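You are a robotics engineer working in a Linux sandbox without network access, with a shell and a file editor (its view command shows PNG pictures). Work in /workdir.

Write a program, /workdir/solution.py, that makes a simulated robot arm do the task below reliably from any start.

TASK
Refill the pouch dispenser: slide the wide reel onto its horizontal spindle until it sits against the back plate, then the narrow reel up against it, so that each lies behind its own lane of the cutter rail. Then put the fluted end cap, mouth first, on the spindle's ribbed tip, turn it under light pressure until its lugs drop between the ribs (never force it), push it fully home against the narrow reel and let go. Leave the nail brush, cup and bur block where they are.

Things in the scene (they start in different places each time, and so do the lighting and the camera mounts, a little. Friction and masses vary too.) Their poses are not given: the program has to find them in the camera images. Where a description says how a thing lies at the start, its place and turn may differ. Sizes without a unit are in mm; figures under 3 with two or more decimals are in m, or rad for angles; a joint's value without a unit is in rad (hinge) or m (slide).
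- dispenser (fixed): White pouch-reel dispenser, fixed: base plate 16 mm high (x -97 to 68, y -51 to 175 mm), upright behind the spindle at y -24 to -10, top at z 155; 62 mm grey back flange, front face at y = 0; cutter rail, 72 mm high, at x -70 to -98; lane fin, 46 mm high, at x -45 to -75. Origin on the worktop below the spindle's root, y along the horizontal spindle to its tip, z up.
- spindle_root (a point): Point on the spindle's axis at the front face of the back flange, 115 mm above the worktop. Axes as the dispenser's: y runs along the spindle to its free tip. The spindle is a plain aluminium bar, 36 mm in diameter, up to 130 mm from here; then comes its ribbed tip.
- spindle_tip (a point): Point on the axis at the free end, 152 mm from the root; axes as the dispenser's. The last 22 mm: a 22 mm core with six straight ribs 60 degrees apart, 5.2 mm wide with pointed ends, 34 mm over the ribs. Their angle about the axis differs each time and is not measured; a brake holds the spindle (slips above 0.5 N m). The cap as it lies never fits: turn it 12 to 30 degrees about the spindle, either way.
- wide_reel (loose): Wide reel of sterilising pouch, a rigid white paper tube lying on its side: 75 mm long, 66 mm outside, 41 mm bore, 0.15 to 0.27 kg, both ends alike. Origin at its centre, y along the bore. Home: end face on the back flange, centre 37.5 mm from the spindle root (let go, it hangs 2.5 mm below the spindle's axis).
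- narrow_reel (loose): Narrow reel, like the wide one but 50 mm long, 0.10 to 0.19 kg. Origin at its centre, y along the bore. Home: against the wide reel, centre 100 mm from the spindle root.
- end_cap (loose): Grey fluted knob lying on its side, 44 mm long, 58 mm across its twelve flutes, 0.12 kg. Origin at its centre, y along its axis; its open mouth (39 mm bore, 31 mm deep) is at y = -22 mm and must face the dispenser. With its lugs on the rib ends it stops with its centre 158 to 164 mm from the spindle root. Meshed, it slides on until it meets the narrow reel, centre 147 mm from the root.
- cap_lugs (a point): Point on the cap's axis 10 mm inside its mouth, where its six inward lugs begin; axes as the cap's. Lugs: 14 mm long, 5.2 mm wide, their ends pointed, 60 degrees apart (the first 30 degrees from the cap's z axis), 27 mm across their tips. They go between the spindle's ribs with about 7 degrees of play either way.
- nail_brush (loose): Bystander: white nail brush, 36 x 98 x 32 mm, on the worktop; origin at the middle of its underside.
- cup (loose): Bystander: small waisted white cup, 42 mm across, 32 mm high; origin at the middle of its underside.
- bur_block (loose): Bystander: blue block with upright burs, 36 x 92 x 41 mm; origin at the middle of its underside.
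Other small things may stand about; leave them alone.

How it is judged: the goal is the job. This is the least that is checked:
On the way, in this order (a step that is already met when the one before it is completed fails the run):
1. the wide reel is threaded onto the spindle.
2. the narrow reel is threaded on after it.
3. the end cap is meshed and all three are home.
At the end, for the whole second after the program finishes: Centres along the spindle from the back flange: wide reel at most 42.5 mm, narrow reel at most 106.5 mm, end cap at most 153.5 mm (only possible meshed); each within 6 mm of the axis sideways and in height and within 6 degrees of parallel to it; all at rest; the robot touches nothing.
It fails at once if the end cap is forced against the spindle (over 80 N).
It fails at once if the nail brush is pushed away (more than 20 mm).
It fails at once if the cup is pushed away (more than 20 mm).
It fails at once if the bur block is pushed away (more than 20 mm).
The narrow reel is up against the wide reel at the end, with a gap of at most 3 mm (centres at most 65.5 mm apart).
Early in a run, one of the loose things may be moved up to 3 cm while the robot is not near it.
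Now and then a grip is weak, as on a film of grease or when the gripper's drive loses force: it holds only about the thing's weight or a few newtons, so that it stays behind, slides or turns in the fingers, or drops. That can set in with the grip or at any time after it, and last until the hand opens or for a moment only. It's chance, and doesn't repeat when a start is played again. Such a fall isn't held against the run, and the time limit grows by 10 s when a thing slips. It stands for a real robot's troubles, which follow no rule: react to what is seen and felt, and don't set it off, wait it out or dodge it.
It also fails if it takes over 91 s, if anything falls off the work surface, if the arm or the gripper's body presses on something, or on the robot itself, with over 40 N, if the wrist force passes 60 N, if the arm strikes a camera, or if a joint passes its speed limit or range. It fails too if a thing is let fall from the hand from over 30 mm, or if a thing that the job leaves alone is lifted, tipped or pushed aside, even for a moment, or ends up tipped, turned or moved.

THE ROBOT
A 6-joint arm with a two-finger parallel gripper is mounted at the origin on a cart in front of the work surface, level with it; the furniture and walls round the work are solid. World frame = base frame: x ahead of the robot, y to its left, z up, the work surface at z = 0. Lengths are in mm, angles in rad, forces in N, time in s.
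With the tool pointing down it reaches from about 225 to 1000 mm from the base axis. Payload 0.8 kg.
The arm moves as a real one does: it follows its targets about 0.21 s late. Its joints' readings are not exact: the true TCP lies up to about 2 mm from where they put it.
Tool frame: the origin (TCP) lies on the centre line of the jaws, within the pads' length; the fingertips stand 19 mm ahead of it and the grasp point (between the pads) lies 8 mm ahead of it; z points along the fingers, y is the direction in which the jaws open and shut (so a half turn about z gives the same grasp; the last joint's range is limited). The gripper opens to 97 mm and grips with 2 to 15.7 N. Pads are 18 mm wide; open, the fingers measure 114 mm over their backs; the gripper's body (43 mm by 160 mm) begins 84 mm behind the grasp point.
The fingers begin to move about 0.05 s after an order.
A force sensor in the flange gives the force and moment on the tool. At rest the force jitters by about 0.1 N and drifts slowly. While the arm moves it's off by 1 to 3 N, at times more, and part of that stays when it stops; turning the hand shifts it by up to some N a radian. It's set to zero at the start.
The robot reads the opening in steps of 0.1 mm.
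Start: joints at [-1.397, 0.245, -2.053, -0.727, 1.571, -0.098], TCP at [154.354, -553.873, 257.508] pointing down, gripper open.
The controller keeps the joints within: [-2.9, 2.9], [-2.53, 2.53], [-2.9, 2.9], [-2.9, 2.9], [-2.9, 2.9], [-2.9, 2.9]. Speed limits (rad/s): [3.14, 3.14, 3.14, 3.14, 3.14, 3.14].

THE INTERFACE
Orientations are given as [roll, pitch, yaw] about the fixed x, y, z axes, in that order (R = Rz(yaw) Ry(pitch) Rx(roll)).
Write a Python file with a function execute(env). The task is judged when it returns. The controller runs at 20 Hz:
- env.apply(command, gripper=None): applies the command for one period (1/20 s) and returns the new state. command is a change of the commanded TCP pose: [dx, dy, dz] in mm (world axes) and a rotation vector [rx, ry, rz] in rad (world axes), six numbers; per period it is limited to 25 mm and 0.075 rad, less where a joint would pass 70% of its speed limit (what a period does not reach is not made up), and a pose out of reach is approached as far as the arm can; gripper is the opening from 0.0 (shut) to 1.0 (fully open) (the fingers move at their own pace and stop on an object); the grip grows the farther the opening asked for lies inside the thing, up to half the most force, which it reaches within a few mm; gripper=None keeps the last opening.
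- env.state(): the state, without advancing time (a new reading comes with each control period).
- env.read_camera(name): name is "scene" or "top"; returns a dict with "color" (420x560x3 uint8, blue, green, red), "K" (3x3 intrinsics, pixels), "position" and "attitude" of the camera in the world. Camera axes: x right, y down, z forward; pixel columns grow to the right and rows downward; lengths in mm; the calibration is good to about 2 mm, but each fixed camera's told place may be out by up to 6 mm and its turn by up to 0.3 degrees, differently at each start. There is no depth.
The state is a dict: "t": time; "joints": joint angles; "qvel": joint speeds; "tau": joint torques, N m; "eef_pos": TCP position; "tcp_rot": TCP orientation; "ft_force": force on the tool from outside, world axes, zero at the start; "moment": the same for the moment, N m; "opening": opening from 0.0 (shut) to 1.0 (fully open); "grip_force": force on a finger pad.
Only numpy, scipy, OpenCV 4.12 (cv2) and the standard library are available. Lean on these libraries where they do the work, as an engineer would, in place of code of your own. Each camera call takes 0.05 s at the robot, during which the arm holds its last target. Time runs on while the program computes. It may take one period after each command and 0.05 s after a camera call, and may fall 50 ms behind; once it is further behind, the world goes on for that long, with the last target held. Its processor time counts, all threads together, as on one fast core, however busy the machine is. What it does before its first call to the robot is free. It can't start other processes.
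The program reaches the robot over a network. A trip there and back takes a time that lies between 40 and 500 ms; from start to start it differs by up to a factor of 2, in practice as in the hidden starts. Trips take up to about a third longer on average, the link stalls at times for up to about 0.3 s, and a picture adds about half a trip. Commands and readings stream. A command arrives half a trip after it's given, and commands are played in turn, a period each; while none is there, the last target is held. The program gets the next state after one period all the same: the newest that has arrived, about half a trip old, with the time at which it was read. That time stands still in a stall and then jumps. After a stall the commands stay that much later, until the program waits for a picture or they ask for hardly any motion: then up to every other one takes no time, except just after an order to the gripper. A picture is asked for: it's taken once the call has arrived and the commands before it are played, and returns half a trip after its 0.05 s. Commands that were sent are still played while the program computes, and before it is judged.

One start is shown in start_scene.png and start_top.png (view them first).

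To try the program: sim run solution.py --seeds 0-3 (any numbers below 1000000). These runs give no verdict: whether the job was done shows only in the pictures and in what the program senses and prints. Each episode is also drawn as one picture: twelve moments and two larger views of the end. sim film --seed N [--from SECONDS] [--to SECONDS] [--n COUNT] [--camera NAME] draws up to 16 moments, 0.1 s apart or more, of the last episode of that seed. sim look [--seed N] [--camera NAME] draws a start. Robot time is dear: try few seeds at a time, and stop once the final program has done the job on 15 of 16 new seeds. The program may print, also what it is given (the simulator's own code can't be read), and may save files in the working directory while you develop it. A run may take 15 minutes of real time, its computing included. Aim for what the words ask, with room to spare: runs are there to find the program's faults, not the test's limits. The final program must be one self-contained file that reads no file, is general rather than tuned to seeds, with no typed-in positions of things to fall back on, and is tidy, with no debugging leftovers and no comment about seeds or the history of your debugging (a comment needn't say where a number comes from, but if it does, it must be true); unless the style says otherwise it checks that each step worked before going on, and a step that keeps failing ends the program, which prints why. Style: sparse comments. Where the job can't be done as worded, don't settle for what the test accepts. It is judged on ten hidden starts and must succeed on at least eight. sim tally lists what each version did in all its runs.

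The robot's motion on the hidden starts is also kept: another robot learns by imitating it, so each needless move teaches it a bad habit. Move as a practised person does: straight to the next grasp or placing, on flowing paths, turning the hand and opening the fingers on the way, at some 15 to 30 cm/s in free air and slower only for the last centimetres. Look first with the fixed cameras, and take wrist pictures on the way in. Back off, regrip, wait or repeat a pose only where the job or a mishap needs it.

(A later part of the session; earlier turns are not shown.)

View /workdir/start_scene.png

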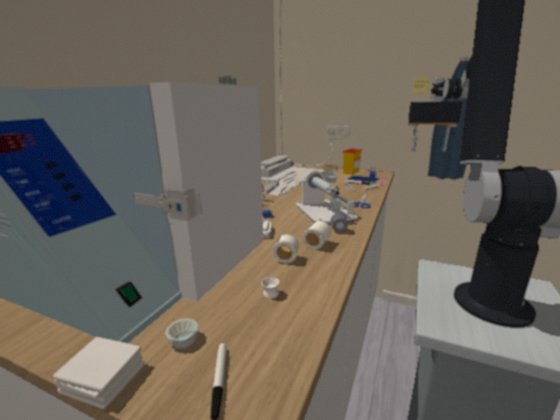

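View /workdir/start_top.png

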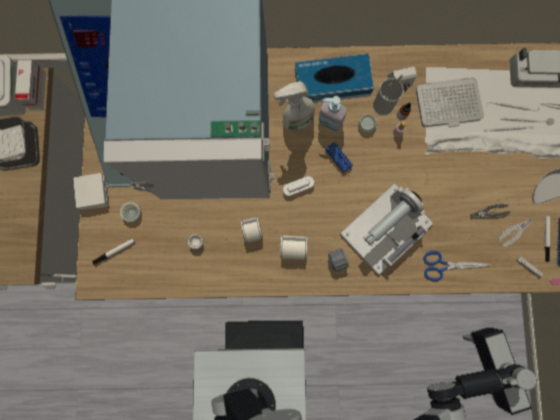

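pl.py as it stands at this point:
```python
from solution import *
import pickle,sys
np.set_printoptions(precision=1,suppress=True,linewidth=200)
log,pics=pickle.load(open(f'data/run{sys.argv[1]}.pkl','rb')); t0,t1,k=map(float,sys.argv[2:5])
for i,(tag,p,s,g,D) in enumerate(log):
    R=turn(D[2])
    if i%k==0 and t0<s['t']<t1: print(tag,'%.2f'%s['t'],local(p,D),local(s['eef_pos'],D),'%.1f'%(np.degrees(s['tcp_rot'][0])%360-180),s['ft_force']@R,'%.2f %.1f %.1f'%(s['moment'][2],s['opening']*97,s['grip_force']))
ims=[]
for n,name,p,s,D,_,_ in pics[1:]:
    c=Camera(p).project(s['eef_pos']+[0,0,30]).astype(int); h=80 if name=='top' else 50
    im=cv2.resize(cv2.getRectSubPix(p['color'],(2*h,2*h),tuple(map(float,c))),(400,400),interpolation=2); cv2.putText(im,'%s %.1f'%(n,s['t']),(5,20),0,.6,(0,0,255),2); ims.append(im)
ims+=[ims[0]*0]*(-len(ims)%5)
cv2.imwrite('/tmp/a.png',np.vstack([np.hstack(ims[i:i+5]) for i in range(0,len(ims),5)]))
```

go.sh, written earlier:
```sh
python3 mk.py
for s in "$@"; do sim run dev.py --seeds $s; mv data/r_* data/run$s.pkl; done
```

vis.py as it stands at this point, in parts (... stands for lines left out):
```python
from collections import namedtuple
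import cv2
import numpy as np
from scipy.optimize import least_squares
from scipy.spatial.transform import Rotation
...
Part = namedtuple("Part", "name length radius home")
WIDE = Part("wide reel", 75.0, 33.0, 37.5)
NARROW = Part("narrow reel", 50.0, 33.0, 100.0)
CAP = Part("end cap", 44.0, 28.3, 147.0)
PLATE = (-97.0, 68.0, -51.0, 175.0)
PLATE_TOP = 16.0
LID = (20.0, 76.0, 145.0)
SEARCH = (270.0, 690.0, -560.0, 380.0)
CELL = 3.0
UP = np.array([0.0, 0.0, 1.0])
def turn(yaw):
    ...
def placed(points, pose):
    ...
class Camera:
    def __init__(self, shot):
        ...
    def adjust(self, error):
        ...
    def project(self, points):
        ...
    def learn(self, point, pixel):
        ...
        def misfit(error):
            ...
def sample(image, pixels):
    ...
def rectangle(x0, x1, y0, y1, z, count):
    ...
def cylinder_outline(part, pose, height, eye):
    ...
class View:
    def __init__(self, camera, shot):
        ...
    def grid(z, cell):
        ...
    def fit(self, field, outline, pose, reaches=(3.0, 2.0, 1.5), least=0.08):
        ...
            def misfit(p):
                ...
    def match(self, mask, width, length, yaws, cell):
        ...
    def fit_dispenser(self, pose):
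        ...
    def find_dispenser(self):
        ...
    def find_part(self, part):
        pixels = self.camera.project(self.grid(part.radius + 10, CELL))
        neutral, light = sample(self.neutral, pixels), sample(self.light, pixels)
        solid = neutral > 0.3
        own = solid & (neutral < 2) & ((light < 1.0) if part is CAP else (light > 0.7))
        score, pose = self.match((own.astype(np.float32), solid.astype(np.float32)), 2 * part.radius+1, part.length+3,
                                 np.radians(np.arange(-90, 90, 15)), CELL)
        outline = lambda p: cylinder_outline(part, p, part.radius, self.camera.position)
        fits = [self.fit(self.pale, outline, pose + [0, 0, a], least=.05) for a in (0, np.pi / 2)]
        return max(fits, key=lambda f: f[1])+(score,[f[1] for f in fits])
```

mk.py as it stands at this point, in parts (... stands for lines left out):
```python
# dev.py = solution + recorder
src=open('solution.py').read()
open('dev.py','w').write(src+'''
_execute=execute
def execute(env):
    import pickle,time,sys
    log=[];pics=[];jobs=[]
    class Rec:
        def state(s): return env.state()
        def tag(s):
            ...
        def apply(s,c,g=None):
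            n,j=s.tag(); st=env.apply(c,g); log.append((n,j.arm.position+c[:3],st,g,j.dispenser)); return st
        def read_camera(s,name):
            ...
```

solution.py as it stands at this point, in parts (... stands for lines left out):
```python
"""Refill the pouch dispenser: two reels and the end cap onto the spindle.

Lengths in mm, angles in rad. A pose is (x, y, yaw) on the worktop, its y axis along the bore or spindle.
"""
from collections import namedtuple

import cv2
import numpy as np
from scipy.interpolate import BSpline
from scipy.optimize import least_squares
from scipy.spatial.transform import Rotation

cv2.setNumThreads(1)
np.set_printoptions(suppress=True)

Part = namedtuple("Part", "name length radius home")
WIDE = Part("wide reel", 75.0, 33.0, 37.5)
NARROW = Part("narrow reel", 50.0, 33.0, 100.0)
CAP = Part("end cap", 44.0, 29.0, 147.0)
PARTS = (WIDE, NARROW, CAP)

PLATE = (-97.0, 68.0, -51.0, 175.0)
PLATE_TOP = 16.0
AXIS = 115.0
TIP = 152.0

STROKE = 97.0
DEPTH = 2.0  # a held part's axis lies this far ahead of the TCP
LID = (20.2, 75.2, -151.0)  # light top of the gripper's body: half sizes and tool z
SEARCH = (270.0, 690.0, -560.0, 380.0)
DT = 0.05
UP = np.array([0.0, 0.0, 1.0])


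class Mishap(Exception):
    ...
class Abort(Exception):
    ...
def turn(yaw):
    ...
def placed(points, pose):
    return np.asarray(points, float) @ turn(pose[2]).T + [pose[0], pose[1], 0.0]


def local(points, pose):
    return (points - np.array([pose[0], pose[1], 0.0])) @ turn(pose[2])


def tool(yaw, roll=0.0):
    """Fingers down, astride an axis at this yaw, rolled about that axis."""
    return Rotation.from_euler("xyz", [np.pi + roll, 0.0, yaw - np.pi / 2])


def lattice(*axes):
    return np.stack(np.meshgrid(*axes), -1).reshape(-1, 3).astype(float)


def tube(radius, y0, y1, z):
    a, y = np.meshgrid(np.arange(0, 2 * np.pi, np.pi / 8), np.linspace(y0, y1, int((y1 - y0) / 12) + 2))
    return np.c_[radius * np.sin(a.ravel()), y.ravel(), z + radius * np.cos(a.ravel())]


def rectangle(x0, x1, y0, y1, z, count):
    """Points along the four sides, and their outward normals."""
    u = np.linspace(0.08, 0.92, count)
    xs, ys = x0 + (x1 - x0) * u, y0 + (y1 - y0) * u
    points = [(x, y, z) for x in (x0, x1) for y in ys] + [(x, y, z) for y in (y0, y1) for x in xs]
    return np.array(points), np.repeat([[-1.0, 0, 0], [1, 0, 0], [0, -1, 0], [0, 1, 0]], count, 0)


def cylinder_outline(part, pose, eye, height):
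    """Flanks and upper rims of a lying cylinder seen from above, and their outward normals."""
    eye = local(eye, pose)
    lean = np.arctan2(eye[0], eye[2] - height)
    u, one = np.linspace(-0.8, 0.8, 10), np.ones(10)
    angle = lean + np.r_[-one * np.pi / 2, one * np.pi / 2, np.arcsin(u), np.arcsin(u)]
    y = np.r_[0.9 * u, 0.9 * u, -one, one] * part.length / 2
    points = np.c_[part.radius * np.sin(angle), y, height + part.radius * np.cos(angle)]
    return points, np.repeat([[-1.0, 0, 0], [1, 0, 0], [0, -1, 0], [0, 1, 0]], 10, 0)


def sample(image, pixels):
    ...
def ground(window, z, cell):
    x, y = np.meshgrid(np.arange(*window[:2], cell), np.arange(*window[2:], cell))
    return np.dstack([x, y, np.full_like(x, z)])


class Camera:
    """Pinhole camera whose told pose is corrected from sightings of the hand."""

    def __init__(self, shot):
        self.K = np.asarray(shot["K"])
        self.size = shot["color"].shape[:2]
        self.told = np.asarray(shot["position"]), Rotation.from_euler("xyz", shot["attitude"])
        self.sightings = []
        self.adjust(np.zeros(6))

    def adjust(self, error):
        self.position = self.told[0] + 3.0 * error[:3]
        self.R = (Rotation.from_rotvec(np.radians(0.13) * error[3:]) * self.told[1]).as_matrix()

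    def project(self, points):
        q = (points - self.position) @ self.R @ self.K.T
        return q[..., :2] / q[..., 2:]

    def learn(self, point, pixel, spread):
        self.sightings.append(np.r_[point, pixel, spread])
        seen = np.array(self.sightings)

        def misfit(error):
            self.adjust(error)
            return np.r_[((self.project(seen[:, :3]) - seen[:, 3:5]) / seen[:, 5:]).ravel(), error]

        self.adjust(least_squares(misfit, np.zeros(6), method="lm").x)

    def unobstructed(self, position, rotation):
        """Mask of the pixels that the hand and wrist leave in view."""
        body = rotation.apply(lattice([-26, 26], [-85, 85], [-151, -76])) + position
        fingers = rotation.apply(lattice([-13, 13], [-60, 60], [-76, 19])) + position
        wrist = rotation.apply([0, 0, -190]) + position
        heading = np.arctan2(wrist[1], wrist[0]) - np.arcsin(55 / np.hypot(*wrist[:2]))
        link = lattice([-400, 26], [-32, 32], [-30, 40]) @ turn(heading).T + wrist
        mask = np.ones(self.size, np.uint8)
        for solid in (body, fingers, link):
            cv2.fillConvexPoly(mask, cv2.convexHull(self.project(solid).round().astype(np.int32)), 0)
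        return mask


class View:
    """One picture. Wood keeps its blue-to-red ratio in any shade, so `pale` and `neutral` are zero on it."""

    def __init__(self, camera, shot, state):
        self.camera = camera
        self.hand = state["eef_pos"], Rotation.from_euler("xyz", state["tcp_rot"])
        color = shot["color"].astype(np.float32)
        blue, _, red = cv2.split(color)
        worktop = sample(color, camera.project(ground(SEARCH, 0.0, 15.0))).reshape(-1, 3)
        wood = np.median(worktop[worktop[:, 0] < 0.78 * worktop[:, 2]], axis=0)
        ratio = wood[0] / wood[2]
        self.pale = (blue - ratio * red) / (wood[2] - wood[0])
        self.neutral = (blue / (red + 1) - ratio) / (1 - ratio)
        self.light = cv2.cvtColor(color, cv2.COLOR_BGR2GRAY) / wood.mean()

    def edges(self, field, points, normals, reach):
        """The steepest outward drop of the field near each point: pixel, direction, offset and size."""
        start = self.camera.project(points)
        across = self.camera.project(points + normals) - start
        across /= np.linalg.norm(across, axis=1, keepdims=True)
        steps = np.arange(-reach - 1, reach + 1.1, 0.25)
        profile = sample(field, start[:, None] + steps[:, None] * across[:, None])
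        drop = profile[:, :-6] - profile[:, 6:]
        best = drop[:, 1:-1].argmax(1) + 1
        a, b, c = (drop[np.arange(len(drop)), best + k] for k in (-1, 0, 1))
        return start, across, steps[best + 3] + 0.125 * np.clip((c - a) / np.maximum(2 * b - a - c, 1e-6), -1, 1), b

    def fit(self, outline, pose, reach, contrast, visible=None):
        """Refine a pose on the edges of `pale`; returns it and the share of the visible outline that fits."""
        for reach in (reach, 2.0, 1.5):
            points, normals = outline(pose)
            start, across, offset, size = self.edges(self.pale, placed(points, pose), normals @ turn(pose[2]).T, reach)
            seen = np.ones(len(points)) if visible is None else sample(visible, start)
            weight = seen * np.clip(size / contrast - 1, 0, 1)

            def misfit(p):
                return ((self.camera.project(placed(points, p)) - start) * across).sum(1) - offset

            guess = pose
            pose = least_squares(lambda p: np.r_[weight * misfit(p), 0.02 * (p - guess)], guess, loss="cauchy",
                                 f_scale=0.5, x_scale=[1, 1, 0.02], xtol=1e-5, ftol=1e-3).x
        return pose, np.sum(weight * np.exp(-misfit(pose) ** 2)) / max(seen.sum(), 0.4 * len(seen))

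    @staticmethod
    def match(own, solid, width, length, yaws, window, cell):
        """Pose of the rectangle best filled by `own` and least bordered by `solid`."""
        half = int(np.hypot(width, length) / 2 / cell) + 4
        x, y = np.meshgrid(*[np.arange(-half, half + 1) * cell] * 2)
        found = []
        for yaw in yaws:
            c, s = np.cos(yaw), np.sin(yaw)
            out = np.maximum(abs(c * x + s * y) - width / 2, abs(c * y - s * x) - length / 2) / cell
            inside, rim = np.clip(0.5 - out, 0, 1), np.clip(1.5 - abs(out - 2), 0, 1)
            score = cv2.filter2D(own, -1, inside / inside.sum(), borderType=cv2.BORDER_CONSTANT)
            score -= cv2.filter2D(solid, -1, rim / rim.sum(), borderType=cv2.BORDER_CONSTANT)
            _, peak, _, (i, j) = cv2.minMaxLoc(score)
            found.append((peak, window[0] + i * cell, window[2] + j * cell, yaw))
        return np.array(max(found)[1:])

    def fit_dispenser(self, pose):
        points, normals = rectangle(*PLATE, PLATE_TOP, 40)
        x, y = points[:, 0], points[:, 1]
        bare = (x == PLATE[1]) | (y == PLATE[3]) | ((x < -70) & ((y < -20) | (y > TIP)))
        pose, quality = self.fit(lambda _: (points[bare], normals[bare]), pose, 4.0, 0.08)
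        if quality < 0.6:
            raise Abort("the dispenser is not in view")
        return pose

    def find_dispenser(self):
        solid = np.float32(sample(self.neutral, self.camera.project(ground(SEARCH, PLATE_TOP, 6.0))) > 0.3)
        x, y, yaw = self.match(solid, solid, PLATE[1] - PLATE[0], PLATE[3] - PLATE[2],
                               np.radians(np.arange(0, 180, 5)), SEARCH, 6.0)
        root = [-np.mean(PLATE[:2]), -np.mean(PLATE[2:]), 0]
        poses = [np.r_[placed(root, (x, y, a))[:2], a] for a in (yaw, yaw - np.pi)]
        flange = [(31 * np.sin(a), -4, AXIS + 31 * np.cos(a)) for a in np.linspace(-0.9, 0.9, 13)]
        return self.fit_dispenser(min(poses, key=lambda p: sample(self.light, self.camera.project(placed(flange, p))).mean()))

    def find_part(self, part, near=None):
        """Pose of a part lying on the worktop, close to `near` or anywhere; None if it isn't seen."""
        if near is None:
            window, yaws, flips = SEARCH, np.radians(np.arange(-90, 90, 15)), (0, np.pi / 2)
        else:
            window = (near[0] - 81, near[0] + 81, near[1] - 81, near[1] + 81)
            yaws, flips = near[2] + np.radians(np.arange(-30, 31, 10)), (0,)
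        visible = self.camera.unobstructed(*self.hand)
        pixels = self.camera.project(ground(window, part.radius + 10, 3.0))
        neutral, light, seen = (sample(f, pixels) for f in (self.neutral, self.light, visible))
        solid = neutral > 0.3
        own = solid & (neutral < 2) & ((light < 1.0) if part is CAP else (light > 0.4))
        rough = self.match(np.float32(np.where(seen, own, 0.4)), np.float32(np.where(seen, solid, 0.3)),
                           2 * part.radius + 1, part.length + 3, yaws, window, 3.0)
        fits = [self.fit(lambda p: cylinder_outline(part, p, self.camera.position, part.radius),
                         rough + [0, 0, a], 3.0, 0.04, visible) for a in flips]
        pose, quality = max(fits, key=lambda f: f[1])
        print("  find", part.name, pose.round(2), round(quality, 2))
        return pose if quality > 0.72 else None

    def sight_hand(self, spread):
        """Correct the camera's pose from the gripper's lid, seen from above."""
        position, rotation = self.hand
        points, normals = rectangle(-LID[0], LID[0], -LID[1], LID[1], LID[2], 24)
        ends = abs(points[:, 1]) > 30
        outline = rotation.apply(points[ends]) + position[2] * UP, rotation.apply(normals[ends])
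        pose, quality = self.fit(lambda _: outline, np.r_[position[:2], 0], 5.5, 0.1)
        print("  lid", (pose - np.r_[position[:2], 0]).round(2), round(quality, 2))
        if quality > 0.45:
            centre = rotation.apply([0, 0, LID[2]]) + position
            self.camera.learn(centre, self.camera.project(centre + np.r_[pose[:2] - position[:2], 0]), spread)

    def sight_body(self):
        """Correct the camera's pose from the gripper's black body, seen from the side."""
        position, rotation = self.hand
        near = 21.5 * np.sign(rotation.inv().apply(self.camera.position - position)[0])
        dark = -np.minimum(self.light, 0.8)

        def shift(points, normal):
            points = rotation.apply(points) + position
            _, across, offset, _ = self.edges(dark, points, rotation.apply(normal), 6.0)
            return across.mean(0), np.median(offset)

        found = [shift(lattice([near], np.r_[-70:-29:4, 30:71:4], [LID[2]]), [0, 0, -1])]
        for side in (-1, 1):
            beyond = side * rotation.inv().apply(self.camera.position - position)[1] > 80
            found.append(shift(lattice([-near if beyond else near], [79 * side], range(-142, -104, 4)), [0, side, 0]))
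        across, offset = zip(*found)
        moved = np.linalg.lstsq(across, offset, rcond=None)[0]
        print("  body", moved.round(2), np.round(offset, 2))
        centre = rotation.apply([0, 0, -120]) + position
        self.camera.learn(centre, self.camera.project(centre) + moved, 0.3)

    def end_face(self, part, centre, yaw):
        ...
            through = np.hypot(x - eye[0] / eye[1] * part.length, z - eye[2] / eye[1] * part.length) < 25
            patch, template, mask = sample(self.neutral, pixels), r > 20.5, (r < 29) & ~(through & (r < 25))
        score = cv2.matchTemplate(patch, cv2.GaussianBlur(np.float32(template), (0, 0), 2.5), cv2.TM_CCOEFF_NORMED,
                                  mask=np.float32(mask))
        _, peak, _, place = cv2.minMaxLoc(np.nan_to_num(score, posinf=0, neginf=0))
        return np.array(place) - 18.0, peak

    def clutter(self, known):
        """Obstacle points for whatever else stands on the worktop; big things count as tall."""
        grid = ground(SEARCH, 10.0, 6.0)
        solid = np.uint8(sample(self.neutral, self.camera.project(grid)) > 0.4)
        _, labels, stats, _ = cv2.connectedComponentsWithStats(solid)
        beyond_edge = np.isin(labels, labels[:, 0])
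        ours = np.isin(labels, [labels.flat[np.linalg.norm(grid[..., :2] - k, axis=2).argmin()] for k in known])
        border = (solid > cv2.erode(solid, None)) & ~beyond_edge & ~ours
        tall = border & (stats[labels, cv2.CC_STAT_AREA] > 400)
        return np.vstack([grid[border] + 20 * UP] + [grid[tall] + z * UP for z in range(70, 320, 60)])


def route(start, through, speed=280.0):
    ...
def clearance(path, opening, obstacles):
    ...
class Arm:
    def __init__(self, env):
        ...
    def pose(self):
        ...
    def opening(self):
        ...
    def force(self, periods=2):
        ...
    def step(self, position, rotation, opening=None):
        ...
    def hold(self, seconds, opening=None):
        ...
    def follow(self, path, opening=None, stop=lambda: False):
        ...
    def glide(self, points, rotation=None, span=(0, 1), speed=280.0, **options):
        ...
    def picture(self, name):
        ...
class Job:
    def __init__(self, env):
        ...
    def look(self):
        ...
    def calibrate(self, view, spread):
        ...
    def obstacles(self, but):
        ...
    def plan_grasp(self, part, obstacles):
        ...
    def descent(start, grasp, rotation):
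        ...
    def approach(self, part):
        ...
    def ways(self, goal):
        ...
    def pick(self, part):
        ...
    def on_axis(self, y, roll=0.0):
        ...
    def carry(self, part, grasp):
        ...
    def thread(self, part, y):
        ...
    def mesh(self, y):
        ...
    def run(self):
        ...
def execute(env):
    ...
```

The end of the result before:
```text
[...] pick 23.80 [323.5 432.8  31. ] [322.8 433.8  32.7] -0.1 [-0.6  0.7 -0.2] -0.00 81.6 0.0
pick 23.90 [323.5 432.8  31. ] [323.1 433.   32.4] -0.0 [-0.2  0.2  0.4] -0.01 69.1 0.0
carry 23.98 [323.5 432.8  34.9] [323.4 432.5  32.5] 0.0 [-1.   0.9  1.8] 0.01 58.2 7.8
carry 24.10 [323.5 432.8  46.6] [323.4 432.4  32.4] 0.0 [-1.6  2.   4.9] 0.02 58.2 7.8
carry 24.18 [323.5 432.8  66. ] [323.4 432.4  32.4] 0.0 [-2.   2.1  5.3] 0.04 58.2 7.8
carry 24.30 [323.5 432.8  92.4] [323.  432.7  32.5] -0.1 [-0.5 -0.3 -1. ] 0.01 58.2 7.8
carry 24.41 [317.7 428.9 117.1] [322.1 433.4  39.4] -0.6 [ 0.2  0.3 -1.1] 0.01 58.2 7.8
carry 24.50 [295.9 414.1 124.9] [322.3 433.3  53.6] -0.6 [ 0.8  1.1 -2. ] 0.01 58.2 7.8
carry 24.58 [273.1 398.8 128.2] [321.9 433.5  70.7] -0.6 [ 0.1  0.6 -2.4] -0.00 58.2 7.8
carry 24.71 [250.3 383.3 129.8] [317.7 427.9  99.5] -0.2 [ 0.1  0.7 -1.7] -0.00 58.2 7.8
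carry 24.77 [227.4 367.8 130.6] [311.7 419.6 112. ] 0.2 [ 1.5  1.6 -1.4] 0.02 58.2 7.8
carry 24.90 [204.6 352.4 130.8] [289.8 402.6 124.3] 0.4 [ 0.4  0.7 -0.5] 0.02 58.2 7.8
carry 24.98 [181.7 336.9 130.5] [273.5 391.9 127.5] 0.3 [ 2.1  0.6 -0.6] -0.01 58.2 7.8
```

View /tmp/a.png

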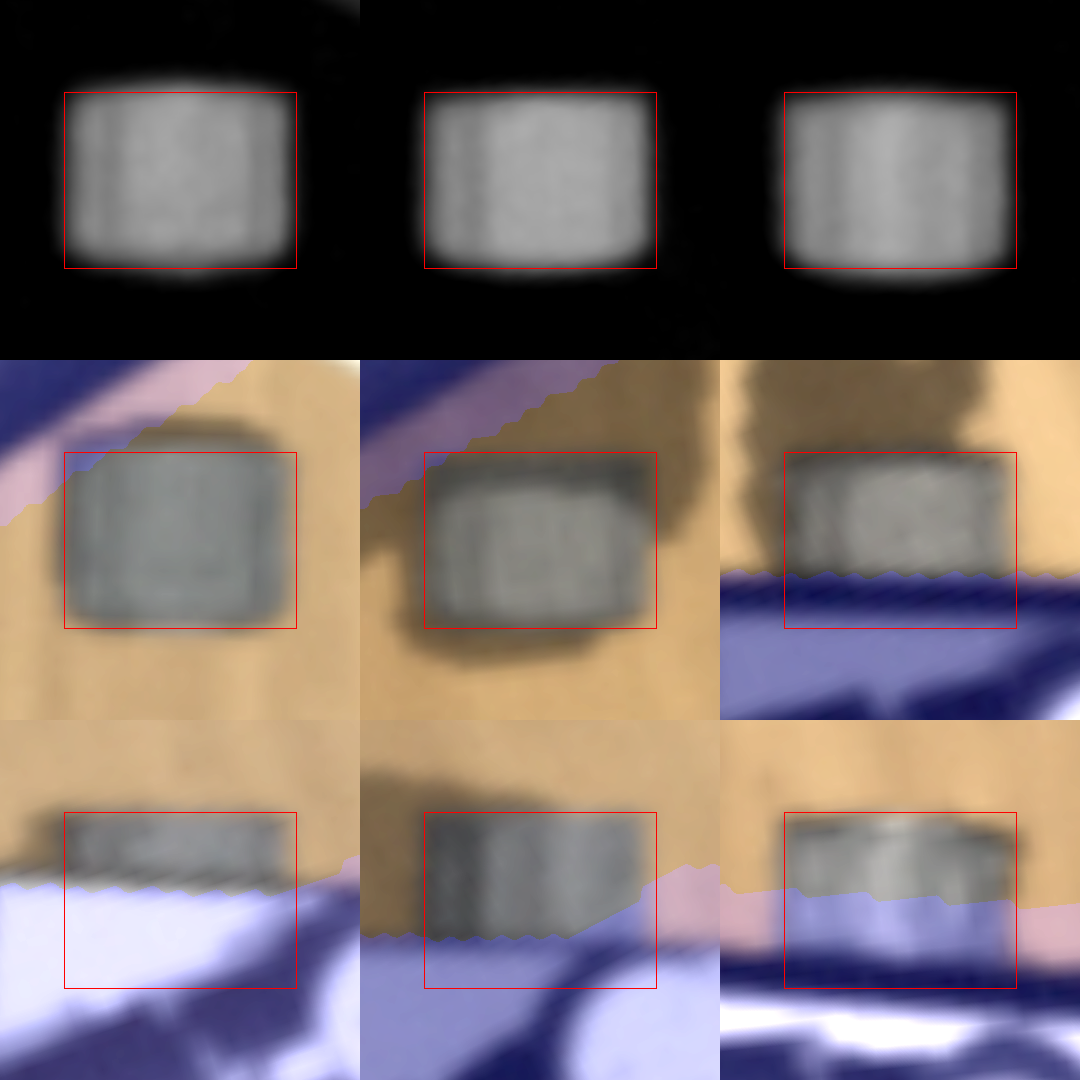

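```bash
cd /workdir; python3 -c "
import cv2,numpy as np,glob
ims=[cv2.imread(glob.glob(f'pics/film_2[0-4]_{s}.png')[0])[675:] for s in (0,2,6)]
cv2.imwrite('/tmp/a.png',np.vstack([np.hstack([cv2.resize(a[170:320,260:480],None,fx=3,fy=3,interpolation=2),cv2.resize(a[150:300,850:1070],None,fx=3,fy=3,interpolation=2)]) for a in ims]))"
```

View /tmp/a.png

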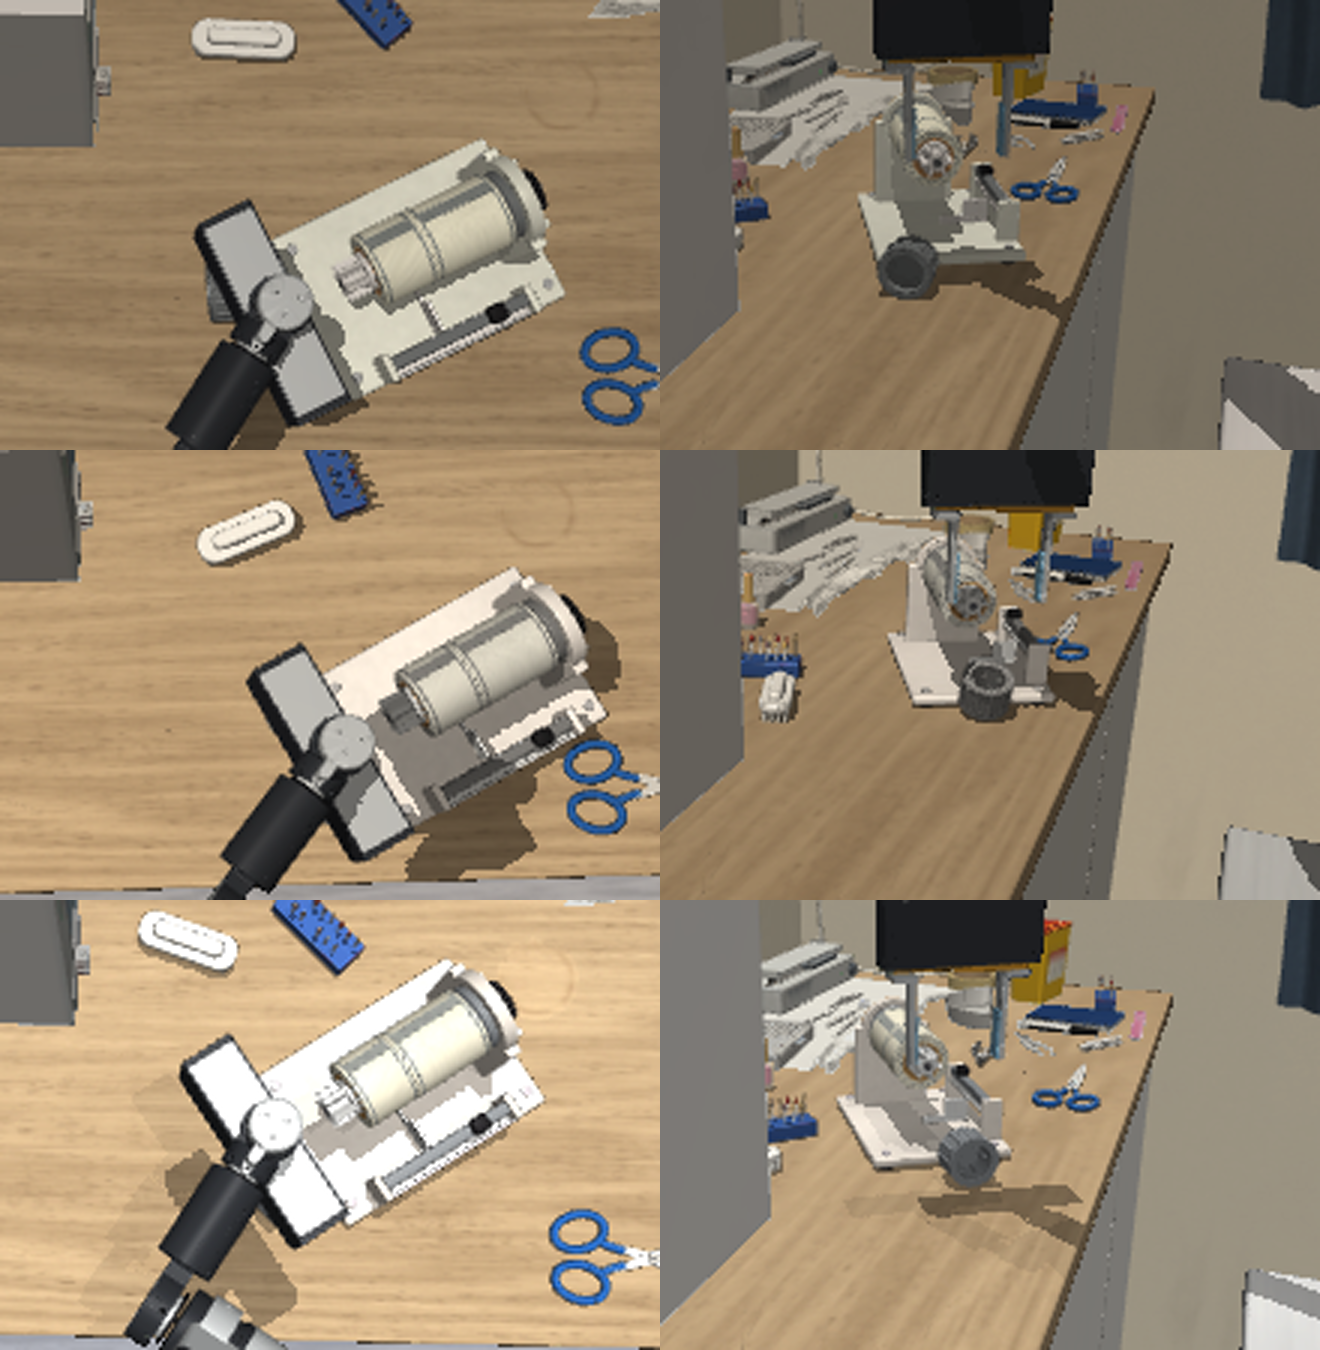

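```bash
cd /workdir; cat > /tmp/new.py <<'E'
s=open('solution.py').read()
head=s[:s.index('    def clutter(self, known):')]
head=head.replace('np.set_printoptions(suppress=True)\n','')
head=head.replace('''def tool(yaw, roll=0.0):
    """Fingers down, astride an axis at this yaw, rolled about that axis."""
    return Rotation.from_euler("xyz", [np.pi + roll, 0.0, yaw - np.pi / 2])
''','''def tool(angles):
    """Hand orientation for (roll, yaw): fingers down, astride an axis at that yaw, rolled about that axis."""
    roll, yaw = np.transpose(angles)
    return Rotation.from_euler("xz", np.transpose([np.pi + roll, yaw - np.pi / 2]))


def hand_at(centre, roll, yaw):
    """The hand pose (x, y, z, roll, yaw) that holds a part at this centre."""
    return np.r_[centre - tool([roll, yaw]).apply([0, 0, DEPTH]), roll, yaw]
''')
head=head.replace('STROKE = 97.0\n','START = np.array([154.354, -553.873, 257.508, 0.0, np.pi / 2 - 1.299])  # the hand\'s first target\nSTROKE = 97.0\n').replace('-151.0)','-152.0)')
head=head.replace('A pose is (x, y, yaw) on the worktop, its y axis along the bore or spindle.','A thing\'s pose is (x, y, yaw) on the worktop, its y axis along the bore or spindle.\nThe hand\'s pose is (x, y, z, roll, yaw).')
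head=head.replace('''    points = np.c_[part.radius * np.sin(angle), y, height + part.radius * np.cos(angle)]''','''    points = np.c_[(part.radius - 0.5) * np.sin(angle), y, height + (part.radius - 0.5) * np.cos(angle)]''')
head=head.replace('(part, pose, eye, height)','(part, pose, eye)').replace('eye[2] - height','eye[2] - part.radius').replace('y, height + (','y, part.radius + (').replace('self.camera.position, part.radius)','self.camera.position)')
head=head.replace('''def rectangle(''','''def shell(part, pose, margin=0.0):
    half = part.length / 2 + margin
    return placed(tube(part.radius + margin, -half, half, part.radius), pose)


def rectangle(''')
head=head.replace('''    def learn(self''','''    def locate(self, pixels, z):
        rays = np.c_[pixels, np.ones(len(pixels))] @ np.linalg.inv(self.K).T @ self.R.T
        return self.position + rays * ((z - self.position[2]) / rays[:, 2])[:, None]

    def learn(self''')
a=head.index('    def unobstructed'); b=head.index('class View')
head=head[:a]+'''    def outside(self, solids):
        """Mask of the pixels that none of these convex solids covers."""
        mask = np.ones(self.size, np.uint8)
        for solid in solids:
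            cv2.fillConvexPoly(mask, cv2.convexHull(self.project(solid).round().astype(np.int32)), 0)
        return mask

    def unobstructed(self, position, rotation):
        body = rotation.apply(lattice([-28, 28], [-87, 87], [LID[2], -76])) + position
        fingers = rotation.apply(lattice([-13, 13], [-60, 60], [-76, 19])) + position
        wrist = rotation.apply([0, 0, -190]) + position
        heading = np.arctan2(wrist[1], wrist[0]) - np.arcsin(55 / np.hypot(*wrist[:2]))
        link = lattice([-400, 26], [-32, 32], [-30, 40]) @ turn(heading).T + wrist
        return self.outside([body, fingers, link])


'''+head[b:]
head=head.replace('''    def match(own, solid, width, length, yaws, window, cell):''','''    def match(own, solid, width, length, yaws, window, cell, border=0):''')
head=head.replace('''cv2.minMaxLoc(score)
            found.append((peak, window[0] + i * cell, window[2] + j * cell, yaw))''','''cv2.minMaxLoc(score[border:-border or None, border:-border or None])
            found.append((peak, window[0] + (border + i) * cell, window[2] + (border + j) * cell, yaw))''')
a=head.index('    def fit_dispenser'); b=head.index('    def sight_hand')
head=head[:a]+'''    def find_dispenser(self):
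        solid = np.float32(sample(self.neutral, self.camera.project(ground(SEARCH, PLATE_TOP, 6.0))) > 0.3)
        x, y, yaw = self.match(solid, solid, PLATE[1] - PLATE[0], PLATE[3] - PLATE[2],
                               np.radians(np.arange(0, 180, 5)), SEARCH, 6.0)
        root = [-np.mean(PLATE[:2]), -np.mean(PLATE[2:]), 0]
        poses = [np.r_[placed(root, (x, y, a))[:2], a] for a in (yaw, yaw - np.pi)]
        flange = [(31 * np.sin(a), -4, AXIS + 31 * np.cos(a)) for a in np.linspace(-0.9, 0.9, 13)]
        pose = min(poses, key=lambda p: sample(self.light, self.camera.project(placed(flange, p))).mean())
        points, normals = rectangle(*PLATE, PLATE_TOP, 40)
        x, y = points[:, 0], points[:, 1]
        bare = (x == PLATE[1]) | (y == PLATE[3]) | ((x < -70) & ((y < -20) | (y > TIP)))
        pose, quality = self.fit(lambda _: (points[bare], normals[bare]), pose, 4.0, 0.08)
        return pose if quality > 0.6 else None

    def find_part(self, part, near=None, free=1):
        """Pose of a part lying in the `free` pixels, close to `near` or anywhere; None if it isn't seen."""
        if near is None:
            window, border, yaws, flips = SEARCH, 0, np.radians(np.arange(-90, 90, 15)), (0, np.pi / 2)
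        else:
            window, border = (near[0] - 96, near[0] + 97, near[1] - 96, near[1] + 97), 18
            yaws, flips = near[2] + np.radians(np.arange(-30, 31, 10)), (0,)
        visible = self.camera.unobstructed(*self.hand) & free
        pixels = self.camera.project(ground(window, part.radius + 10, 3.0))
        neutral, light, seen = (sample(f, pixels) for f in (self.neutral, self.light, visible))
        solid = neutral > 0.3
        own = solid & (neutral < 2) & ((light < 1.2) if part is CAP else (light > 0.4))
        rough = self.match(np.float32(np.where(seen, own, 0.4)), np.float32(np.where(seen, solid, 0.3)),
                           2 * part.radius + 1, part.length + 3, yaws, window, 3.0, border)
        fits = [self.fit(lambda p: cylinder_outline(part, p, self.camera.position), rough + [0, 0, a], 3.0, 0.04, visible)
                for a in flips]
        pose, quality = max(fits, key=lambda f: f[1])
        print("  find", part.name, pose.round(2), round(quality, 2))  #D
        return pose if quality > 0.72 else None

'''+head[b:]
head=head.replace('round(quality, 2))\n        if quality > 0.45','round(quality, 2))  #D\n        if quality > 0.45').replace('        print("  body", moved.round(2), np.round(offset, 2))\n','').replace('[79 * side]','[77 * side]')
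tail='''    def clutter(self, fixed, dispenser):
        """Obstacle points for what stands on the worktop besides the job's things; big things count as tall."""
        grid = ground(SEARCH, 10.0, 6.0)
        solid = sample(fixed, self.camera.project(grid))
        _, labels, stats, _ = cv2.connectedComponentsWithStats(solid)
        floor = np.isin(labels, labels[:, 0])
        plate = labels == labels.flat[np.linalg.norm(local(grid, dispenser) - [0, 80, 10], axis=2).argmin()]
        border = (solid > cv2.erode(solid, None)) & ~floor & ~plate
        tall = border & (stats[labels, cv2.CC_STAT_AREA] > 400)
        return np.vstack([grid[border] + 25 * UP] + [grid[tall] + z * UP for z in range(70, 320, 60)])


def route(start, via, goal, span=(0.0, 1.0), speed=280.0, landing=280.0):
    """Hand poses, one a period, along a spline from rest to rest; the hand turns over `span` of the way."""
    control = np.array([start[:3], *via, goal[:3]])
    k = min(2, len(control) - 1)
    knots = np.r_[[0] * k, np.linspace(0, 1, len(control) - k + 1), [1] * k]
    curve = BSpline(knots, control, k)(np.linspace(0, 1, 160))
    way = np.r_[0, np.cumsum(np.linalg.norm(np.diff(curve, axis=0), axis=1) + 1e-6)]
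    poses = np.c_[curve, start[3:] + np.outer(np.interp(way / way[-1], span, [0, 1]), goal[3:] - start[3:])]
    limit = np.interp(way[-1] - way[1:], [25, 70], [min(landing, speed), speed])
    turning = np.linalg.norm(np.diff(poses[:, 3:], axis=0), axis=1) / 1.2
    effort = np.r_[0, np.cumsum(np.maximum(np.diff(way) / limit, turning))]
    ramp = min(0.3, np.sqrt(0.3 * effort[-1]))
    t = np.linspace(0, effort[-1] + ramp, int((effort[-1] + ramp) / DT) + 3)
    pace = np.minimum(np.minimum(t, t[-1] - t), ramp)
    done = np.cumsum(pace[1:] + pace[:-1])
    return np.column_stack([np.interp(done * effort[-1] / done[-1], effort, c) for c in poses.T])


def clearance(path, opening, obstacles):
    """Least distance of the fingers and the gripper's body from the obstacles and the worktop along a path."""
    positions, frames = path[:, :3], tool(path[:, 3:]).as_matrix()
    side = np.broadcast_to(opening, len(path)) / 2
    close = (obstacles[:, :2] > positions[:, :2].min(0) - 150) & (obstacles[:, :2] < positions[:, :2].max(0) + 150)
    x, y, z = abs((obstacles[close.all(1)] - positions[:, None]) @ frames + [0, 0, 30]).transpose(2, 0, 1)
    finger = np.maximum(x - 9, 0) ** 2 + np.maximum(abs(y - side[:, None] - 4.5) - 4.5, 0) ** 2 + np.maximum(z - 49, 0) ** 2
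    body = np.maximum(x - 21.5, 0) ** 2 + np.maximum(y - 80, 0) ** 2 + np.maximum(abs(z - 85) - 39, 0) ** 2
    tips = positions[:, 2] + 19 * frames[:, 2, 2] - (side + 9) * abs(frames[:, 2, 1])
    return min(np.sqrt(np.minimum(finger, body).min(initial=1e4)), tips.min() + 4)


class Arm:
    def __init__(self, env):
        self.env = env
        self.state = env.state()
        self.target = START
        self.jaws = STROKE
        self.forces = [self.state["ft_force"]]

    @property
    def opening(self):
        return self.state["opening"] * STROKE

    def force(self, periods=2):
        return np.mean(self.forces[-periods:], axis=0)

    def step(self, target, jaws=None):
        swing = tool(target[3:]) * tool(self.target[3:]).inv()
        order = None if jaws is None or jaws == self.jaws else jaws / STROKE
        self.state = self.env.apply(np.r_[target[:3] - self.target[:3], swing.as_rotvec()], order)
        self.target, self.jaws = target, self.jaws if jaws is None else jaws
        self.forces.append(self.state["ft_force"])

    def hold(self, seconds, jaws=None):
        for _ in range(round(seconds / DT)):
            self.step(self.target, jaws)

    def follow(self, path, jaws=None, stop=lambda: False):
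        """Returns whether the end of the path was reached."""
        for target, opening in zip(path, np.broadcast_to(jaws, len(path))):
            self.step(target, opening)
            if stop():
                return False
        return True

    def glide(self, via, goal, jaws=None, stop=lambda: False, **options):
        return self.follow(route(self.target, via, goal, **options), jaws, stop)

    def bumped(self):
        return self.force(1)[2] - np.median(np.array(self.forces[-10:])[:, 2]) > 8

    def picture(self, name):
        shot = self.env.read_camera(name)
        self.state = self.env.state()
        return shot


class Job:
    def __init__(self, env):
        self.arm = Arm(env)
        self.cameras = {}
        view = self.look("top")
        self.top = view.camera
        self.dispenser = view.find_dispenser()
        if self.dispenser is None:
            raise Abort("the dispenser is not in view")
        self.lying = {}
        for part in PARTS:
            pose = view.find_part(part, free=self.top.outside(shell(*item, 2) for item in self.lying.items()))
            if pose is None:
                raise Abort(f"the {part.name} is not in view")
            self.lying[part] = pose
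        fixed = np.uint8(view.neutral > 0.3) & self.top.outside(shell(*item, 7) for item in self.lying.items())
        self.bare = 1 - cv2.dilate(fixed, None)
        self.clutter = view.clutter(fixed, self.dispenser)
        self.fresh = set()  # parts in full view in the last picture
        self.trim = np.zeros(3)
        self.reversed = False

    def look(self, name):
        shot = self.arm.picture(name)
        if name not in self.cameras:
            self.cameras[name] = Camera(shot)
        return View(self.cameras[name], shot, self.arm.state)

    def calibrate(self, view, spread):
        """Correct the top camera on the hand, and with it the place of all that it has seen."""
        marks = np.vstack([placed([[0, TIP, PLATE_TOP], [0, 0, PLATE_TOP]], self.dispenser),
                           [[*pose[:2], part.radius] for part, pose in self.lying.items()], self.clutter])
        pixels = self.top.project(marks)
        view.sight_hand(spread)
        tip, root, *rest = self.top.locate(pixels, marks[:, 2])
        self.dispenser = np.r_[root[:2], np.arctan2(root[0] - tip[0], tip[1] - root[1])]
        self.lying = {part: np.r_[place[:2], pose[2]] for (part, pose), place in zip(self.lying.items(), rest)}
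        self.clutter = np.array(rest[len(self.lying):]).reshape(-1, 3)

    def exposure(self, part, mask):
        pose = self.lying[part]
        return sample(mask, self.top.project(placed(cylinder_outline(part, pose, self.top.position)[0], pose))).mean()

    def track(self, view, part):
        """Find a part again close to where it was. Returns how far it has moved, or None."""
        before = self.lying[part]
        pose = view.find_part(part, before, self.bare)
        if pose is None:
            return None
        moved = np.linalg.norm((pose - before) * [1, 1, 30])
        if moved > 4 or self.exposure(part, self.top.unobstructed(*view.hand)) > 0.9:
            self.lying[part] = pose
        return moved

    def survey(self, view, parts):
        mask = self.top.unobstructed(*view.hand)
        self.fresh = {p for p in parts if self.exposure(p, mask) > 0.9 and self.track(view, p) is not None}

    def search(self, part):
        """Stand clear and look over the whole worktop until the part is seen at rest."""
        arm = self.arm
        goal = np.r_[placed([-40, 40, 215], self.dispenser), 0, self.dispenser[2]]
        arm.glide([np.r_[arm.target[:2], 215]], goal, STROKE, span=(0.3, 1))
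        before = None
        for _ in range(8):
            arm.hold(0.2)
            view = self.look("top")
            others = [p for p in self.lying if p is not part]
            self.survey(view, others)
            pose = view.find_part(part, free=self.bare & self.top.outside(shell(p, self.lying[p], 2) for p in self.fresh))
            if pose is not None and before is not None and np.linalg.norm(pose[:2] - before[:2]) < 1.5:
                self.lying[part] = pose
                self.fresh.add(part)
                return
            before = pose
        raise Abort(f"the {part.name} is nowhere to be seen lying on the worktop")

    def obstacles(self, wanted):
        fixed = [tube(18, 0, TIP, AXIS), lattice(range(-40, 41, 10), [-24, -10], [100, 130, 155]),
                 lattice([-98, -84, -70], range(-20, 165, 10), [40, 72]), rectangle(*PLATE, PLATE_TOP, 20)[0]]
        fixed += [tube(p.radius, p.home - p.length / 2, p.home + p.length / 2, AXIS) for p in PARTS if p not in self.lying]
        loose = [shell(p, pose, -5 if p is wanted else 0) for p, pose in self.lying.items()]
        return np.vstack([placed(np.vstack(fixed), self.dispenser), self.clutter] + loose)

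    def plan_grasp(self, part, obstacles):
        """Hand pose, opening and room to spare; upright and wide open unless the neighbours forbid it."""
        x, y, yaw = self.lying[part]
        lowest = np.arctan2(y, x) - np.radians(75)  # keeps the last joint in range
        yaw = (yaw - lowest) % np.pi + lowest
        for roll in np.radians([0, -10, 10, -20, 20]):
            grasp = hand_at(np.array([x, y, part.radius]), roll, yaw)
            drop = grasp + np.outer(np.arange(0, 121, 15), [0, 0, 1, 0, 0])
            for opening in 2 * part.radius + np.array([26, 18, 11]):
                room = clearance(drop, opening, obstacles)
                if room > 6:
                    return grasp, opening, min(room - 1, 10)
        raise Abort(f"the {part.name} lies where the hand cannot take it")

    def ways(self, goal, landing):
        """Ever higher arcs from here to the goal; a landing comes straight down over its last stretch."""
        here = self.arm.target
        out = placed([0, 190, 0], self.dispenser)
        on_spindle = local(here[:3], self.dispenser)[1] < 170 and here[2] < 130
        ahead = here[:2] + (0.6 * (out[:2] - here[:2]) if on_spindle else 0)
        for z in (goal[2] + 75 * landing, 150, 190, 230, 270):
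            via = [np.r_[ahead, max(z, 110)]] if here[2] < 90 or on_spindle else []
            if landing:
                via += [np.r_[goal[:2], z], goal[:3] + 45 * UP]
            else:
                via += [np.r_[0.2 * ahead + 0.8 * goal[:2], z]]
            for span in ((0.3, 0.75), (0.45, 0.7)) if on_spindle or here[2] < 90 else ((0, 0.6),):
                yield route(here, via, goal, span if landing else (span[0], 1), landing=130.0 if landing else 280.0)

    def reach(self, goal, opening, room, obstacles, landing):
        """The first clear way to the goal, with the fingers' openings along it, or None."""
        for path in self.ways(goal, landing):
            jaws = np.where(np.arange(len(path)) < 0.45 * len(path), max(self.arm.jaws, opening), opening)
            if clearance(path[4::2], jaws[4::2], obstacles) > room:
                return path, jaws
        return None

    def look_closely(self, part):
        """Come in just far enough along the part's axis to leave it in view, and see where it lies now."""
        arm, obstacles = self.arm, self.obstacles(part)
        grasp, opening, room = self.plan_grasp(part, obstacles)
        rotation = tool(grasp[3:])
        spots = [grasp[:3] + rotation.apply([s, 0, 0]) + h * UP for s in range(-105, 106, 15) for h in (70, 105, 145)]
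        spots.sort(key=lambda s: np.linalg.norm(s - arm.target[:3]) + 1.5 * np.linalg.norm(s - grasp[:3]))
        plans = (self.reach(np.r_[spot, grasp[3:]], opening, room, obstacles, False) for spot in spots
                 if self.exposure(part, self.top.unobstructed(spot, rotation)) > 0.65)
        plan = next(filter(None, plans), None)
        if plan is None:
            return self.search(part)
        arm.follow(*plan)
        first = not self.top.sightings
        arm.hold(0.35 if first else 0.1)
        view = self.look("top")
        if first:
            self.calibrate(view, 0.4)
        moved = self.track(view, part)
        for _ in range(4):
            if moved is not None and moved > 4:  # it may still be moving
                moved = self.track(self.look("top"), part)
        if moved is None:
            self.search(part)

    def pick(self, part):
        arm = self.arm
        if part not in self.fresh:
            self.look_closely(part)
        self.fresh.clear()
        obstacles = self.obstacles(part)
        plan = self.reach(*self.plan_grasp(part, obstacles), obstacles, True)
        if plan is None:
            raise Abort(f"there is no clear way to the {part.name}")
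        if not arm.follow(*plan, stop=arm.bumped):
            arm.glide([], np.r_[arm.state["eef_pos"] + 50 * UP, arm.target[3:]])
            raise Mishap("a finger met something on the way down")
        arm.hold(0.2)
        arm.hold(0.4, 0.0)

    def on_axis(self, y, roll=0.0):
        return hand_at(placed([0, y, AXIS] + self.trim, self.dispenser), roll, self.dispenser[2])

    def depth(self):
        return local(self.arm.state["eef_pos"], self.dispenser)[1]

    def push(self, zero):
        return (self.arm.force() - zero) @ turn(self.dispenser[2])[:, 1]

    def lost(self, part):
        return self.arm.opening < 2 * part.radius - 5

    def slack(self, part):
        """The fingers have closed on the part and no longer press on it."""
        return self.arm.opening < 2 * part.radius + 3 and self.arm.state["grip_force"] < 3 and len(self.arm.forces) > self.gripped

    @staticmethod
    def gate(part):
        return TIP + part.length / 2 + 10

    def carry(self, part):
        arm, goal = self.arm, self.on_axis(self.gate(part))
        self.gripped = len(arm.forces) + 10
        here = arm.target[:3]
        via = [here + 50 * UP, np.r_[here[:2], 135], self.on_axis(self.gate(part) + 30)[:3] + 8 * UP]
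        x, y, _ = local(here, self.dispenser)
        if y < 205:
            via.insert(2, placed([x, 235, 135], self.dispenser))
        if not arm.glide(via, goal, stop=lambda: self.lost(part) or self.slack(part), span=(0.25, 0.9)):
            raise Mishap("the grip gave way")
        arm.hold(0.25)
        self.check_grip(part)
        if part is not CAP:
            self.calibrate(self.look("top"), 0.15)
        if not self.top.sightings:
            raise Abort("the top camera cannot make out the hand")

    def check_grip(self, part):
        """Look whether the part still sits squarely in the fingers, and note how it appears there."""
        view = self.look("scene")
        view.sight_body()
        position, rotation = view.hand
        self.seat, match = view.end_face(part, position + rotation.apply([0, 0, DEPTH]), self.dispenser[2])
        print("  grip", self.seat, round(match, 2), round(self.arm.state["t"], 1))  #D
        if self.lost(part):
            raise Mishap("the grip gave way")
        if part is CAP and match < 0.85:
            self.reversed = True
            raise Mishap("its closed end is not to the rear")
        if match < 0.85 or abs(self.seat[0]) > 4.5 or abs(self.seat[1] + 1) > 3.5:
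            raise Mishap("it has shifted in the fingers")

    def back_out(self, part):
        arm = self.arm
        arm.glide([], self.on_axis(self.gate(part)), span=(0.7, 1), speed=90.0)
        arm.hold(0.3)

    def slide(self, part, y):
        """Slide a part on from y until it is stopped or should have been. Returns whether it was stopped."""
        arm = self.arm
        zero, roll = arm.state["ft_force"], arm.target[3]
        while y > part.home - 7:
            entering = y - part.length / 2 > 122
            y -= DT * (40 if entering else np.clip(6 * (y - part.home - 1), 14, 110))
            arm.step(self.on_axis(y, roll))
            if self.lost(part):
                raise Mishap("the grip gave way")
            if self.push(zero) > (3.5 if self.depth() - part.length / 2 > 125 else 5):
                return True
        arm.hold(0.25)
        return self.push(zero) > 5

    def thread(self, part):
        """Returns whether the reel was felt to meet its stop."""
        arm = self.arm
        for retry in (True, False):
            twist = arm.state["moment"][2]
            stopped = self.slide(part, self.gate(part))
            if not stopped or self.depth() < part.home + 6:
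                return stopped
            twist = arm.state["moment"][2] - twist
            if retry:
                self.back_out(part)
                self.check_grip(part)
                self.trim += [2 * np.sign(twist), 0, 0] if abs(twist) > 0.04 else [0, 0, 1.5 if self.seat[1] < 0 else -1.5]
        self.trim[:] = 0
        raise Mishap("it catches on the spindle")

    def turn_on(self, roll):
        """Put the cap on turning, and keep turning under light pressure until it drops in; then push it home.

        Returns True if it met the narrow reel, False if it went in without, None if it would not go in.
        """
        arm, last = self.arm, roll - np.radians(52)
        # The turn starts before the lugs touch: the joints take up their friction while the cap is free,
        # and the next gap is then either right here or down the slope of the rib ends.
        for y, turned in zip(np.linspace(self.gate(CAP), 166.5, 19)[1:], np.radians(np.linspace(0, 13.5, 19)[1:])):
            arm.step(self.on_axis(y, roll - turned))
        roll -= turned
        zero = arm.force(8)
        for _ in range(round(9 / DT)):
            push, depth = self.push(zero), self.depth()
            if self.lost(CAP):
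                raise Mishap("the grip gave way")
            if depth < 151.5 and (push > 5 or y < CAP.home - 7):
                return push > 5
            if push > 9 or roll < last:
                break
            touch = np.interp(depth, [151.5, 154.5, 158], [5, 4, 1.0])
            rate = np.radians(10) * np.clip(push - touch, 0, 1) * (depth > 151.5)
            feed = np.clip(2.4 * (touch + 1.8 - push), -4, 6.5 if depth > 155.5 else 12) + 15 * rate
            if y > 156:
                rate = max(rate, np.radians(0.3) * feed)
            y, roll = y - DT * feed, roll - DT * rate
            arm.step(self.on_axis(y, roll))
        return None

    def mesh(self):
        for roll in np.radians([0, 30]):
            if roll:
                self.back_out(CAP)
                self.check_grip(CAP)
                self.arm.glide([], self.on_axis(self.gate(CAP), roll))
            stopped = self.turn_on(roll)
            if stopped is not None:
                return stopped
        raise Mishap("its lugs find no gap")

    def proud(self, part, sag=0.0):
        """How far short of home a part appears to be, from the side."""
        view = self.look("scene")
        centre = placed([0, part.home, AXIS - sag], self.dispenser)
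        offset, match = view.end_face(part, centre, self.dispenser[2])
        eye = (view.camera.position - centre) @ turn(self.dispenser[2])
        outward = -eye[[0, 2]] / eye[1]
        print("  proud", offset, round(match, 2), round((offset - [0, -1]) @ outward / (outward @ outward), 1), self.depth().round(1))  #D
        return (offset - [0, -1]) @ outward / (outward @ outward) if match > 0.8 else np.inf

    def press_again(self, part):
        """Take a part that is on the spindle afresh and push it home."""
        arm = self.arm
        arm.hold(0.3, 2 * part.radius + 20)
        arm.glide([], self.on_axis(part.home + 5, arm.target[3]), speed=120.0)
        arm.hold(0.4, 0.0)
        arm.hold(0.2)
        return self.slide(part, part.home + 5)

    def mount(self, part):
        stopped = self.mesh() if part is CAP else self.thread(part)
        if (part is CAP or not stopped) and self.proud(part) > (8 if part is CAP else 20):
            raise Mishap("it stayed behind as the hand went on")
        if not stopped and not self.press_again(part) and not self.press_again(part):
            raise Abort(f"the {part.name} meets no stop")
        self.arm.hold(0.15, 2 * part.radius + 26)
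        del self.lying[part]

    def set_down(self, part):
        """Lay the held part on the nearest free spot towards where it came from, and let go."""
        arm, came = self.arm, self.lying[part]
        here, yaw = arm.target[:3], np.radians(150) if self.reversed else arm.target[4]
        others = np.vstack([self.clutter] + [shell(p, pose) for p, pose in self.lying.items() if p is not part])
        for share in np.linspace(0, 1, 21):
            spot = np.r_[here[:2] + share * (came[:2] - here[:2]), part.radius]
            if local(spot, self.dispenser)[1] > 250 and np.linalg.norm(others[:, :2] - spot[:2], axis=1).min() > 68:
                break
        else:
            yaw = came[2] + np.pi * np.round((arm.target[4] - came[2]) / np.pi + self.reversed)
        self.reversed = False
        goal = hand_at(spot, 0.0, yaw)
        above = np.r_[spot[:2], here[2]]
        arm.glide([above] * 2, goal, stop=lambda: self.lost(part) or arm.bumped(), span=(0.1, 0.6), speed=220.0, landing=60.0)
        arm.hold(0.3)
        dropped = self.lost(part)
        arm.hold(0.3, 2 * part.radius + 26)
        self.lying[part] = np.r_[spot[:2], yaw]
        return dropped

    def recover(self, part):
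        arm = self.arm
        if arm.jaws > 0:
            return
        if self.depth() < self.gate(part) - 3 and arm.target[2] > 100:
            self.back_out(part)
        if not self.lost(part) and not self.set_down(part):
            return
        arm.hold(0.2, STROKE)
        if np.linalg.norm(arm.target[:2] - self.lying[part][:2]) > 40:
            self.search(part)

    def finish(self):
        arm = self.arm
        arm.hold(0.1)
        away = self.on_axis(245) + [0, 0, 45, 0, 0]
        arm.glide([self.on_axis(200)[:3]], away, span=(0.4, 1))
        arm.hold(0.1)
        self.look("top")  #D
        if abs(self.proud(CAP, 2.0)) > 9:
            raise Abort("the end cap has not stayed home")

    def run(self):
        for part in PARTS:
            for _ in range(4):
                try:
                    self.pick(part)
                    self.carry(part)
                    self.mount(part)
                    break
                except Mishap as mishap:
                    print(f"{part.name}: {mishap}")
                    self.recover(part)
            else:
                raise Abort(f"the {part.name} would not go on in four tries")
            if self.lying:
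                self.survey(self.look("top"), self.lying)
        self.finish()


def execute(env):
    try:
        Job(env).run()
        print("Done: both reels and the end cap are home.")
    except Abort as reason:
        print("Stopped:", reason)
'''
open('solution.py','w').write(head+tail)
E
python3 /tmp/new.py; sed -i 's/j.arm.position+c\[:3\]/j.arm.target[:3]+c[:3]/; s/^_execute=execute/_execute=execute; np.set_printoptions(suppress=True)/' mk.py; sed -i 's/do sim run dev.py --seeds $s;/do sim run dev.py --seeds $s | grep -v "drawn\\|1 run\\|printed";/' go.sh
bash go.sh 0 6;python3 pl.py 0 22 40 3;python3 pl.py 6 22 40 3
```

```text
seed 0: ran (1.79 s, 0.28 s of it while the program computed)
  peaks (forces smoothed over 0.04 s; joint_speed as a share of its limit): {'wrist_N': 0.01, 'joint_speed': 0.0}
      find wide reel [449.39 -14.77   0.7 ] 0.91
      find narrow reel [412.   102.74  -0.37] 0.92
      find end cap [ 452.45 -185.47   -0.02] 0.91
    Stopped: the wide reel lies where the hand cannot take it
seed 6: ran (1.83 s, 0.28 s of it while the program computed)
  peaks (forces smoothed over 0.04 s; joint_speed as a share of its limit): {'wrist_N': 0.01, 'joint_speed': 0.0}
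      find wide reel [ 501.03 -104.78    0.03] 0.97
      find narrow reel [ 394.88 -154.85    0.1 ] 0.97
      find end cap [511.5  -0.6   0.4] 0.89
    Stopped: the wide reel lies where the hand cannot take it
Traceback (most recent call last):
  File "/workdir/pl.py", line 12, in <module>
    ims+=[ims[0]*0]*(-len(ims)%5)
          ~~~^^^
IndexError: list index out of range
Traceback (most recent call last):
  File "/workdir/pl.py", line 12, in <module>
    ims+=[ims[0]*0]*(-len(ims)%5)
          ~~~^^^
IndexError: list index out of range
```

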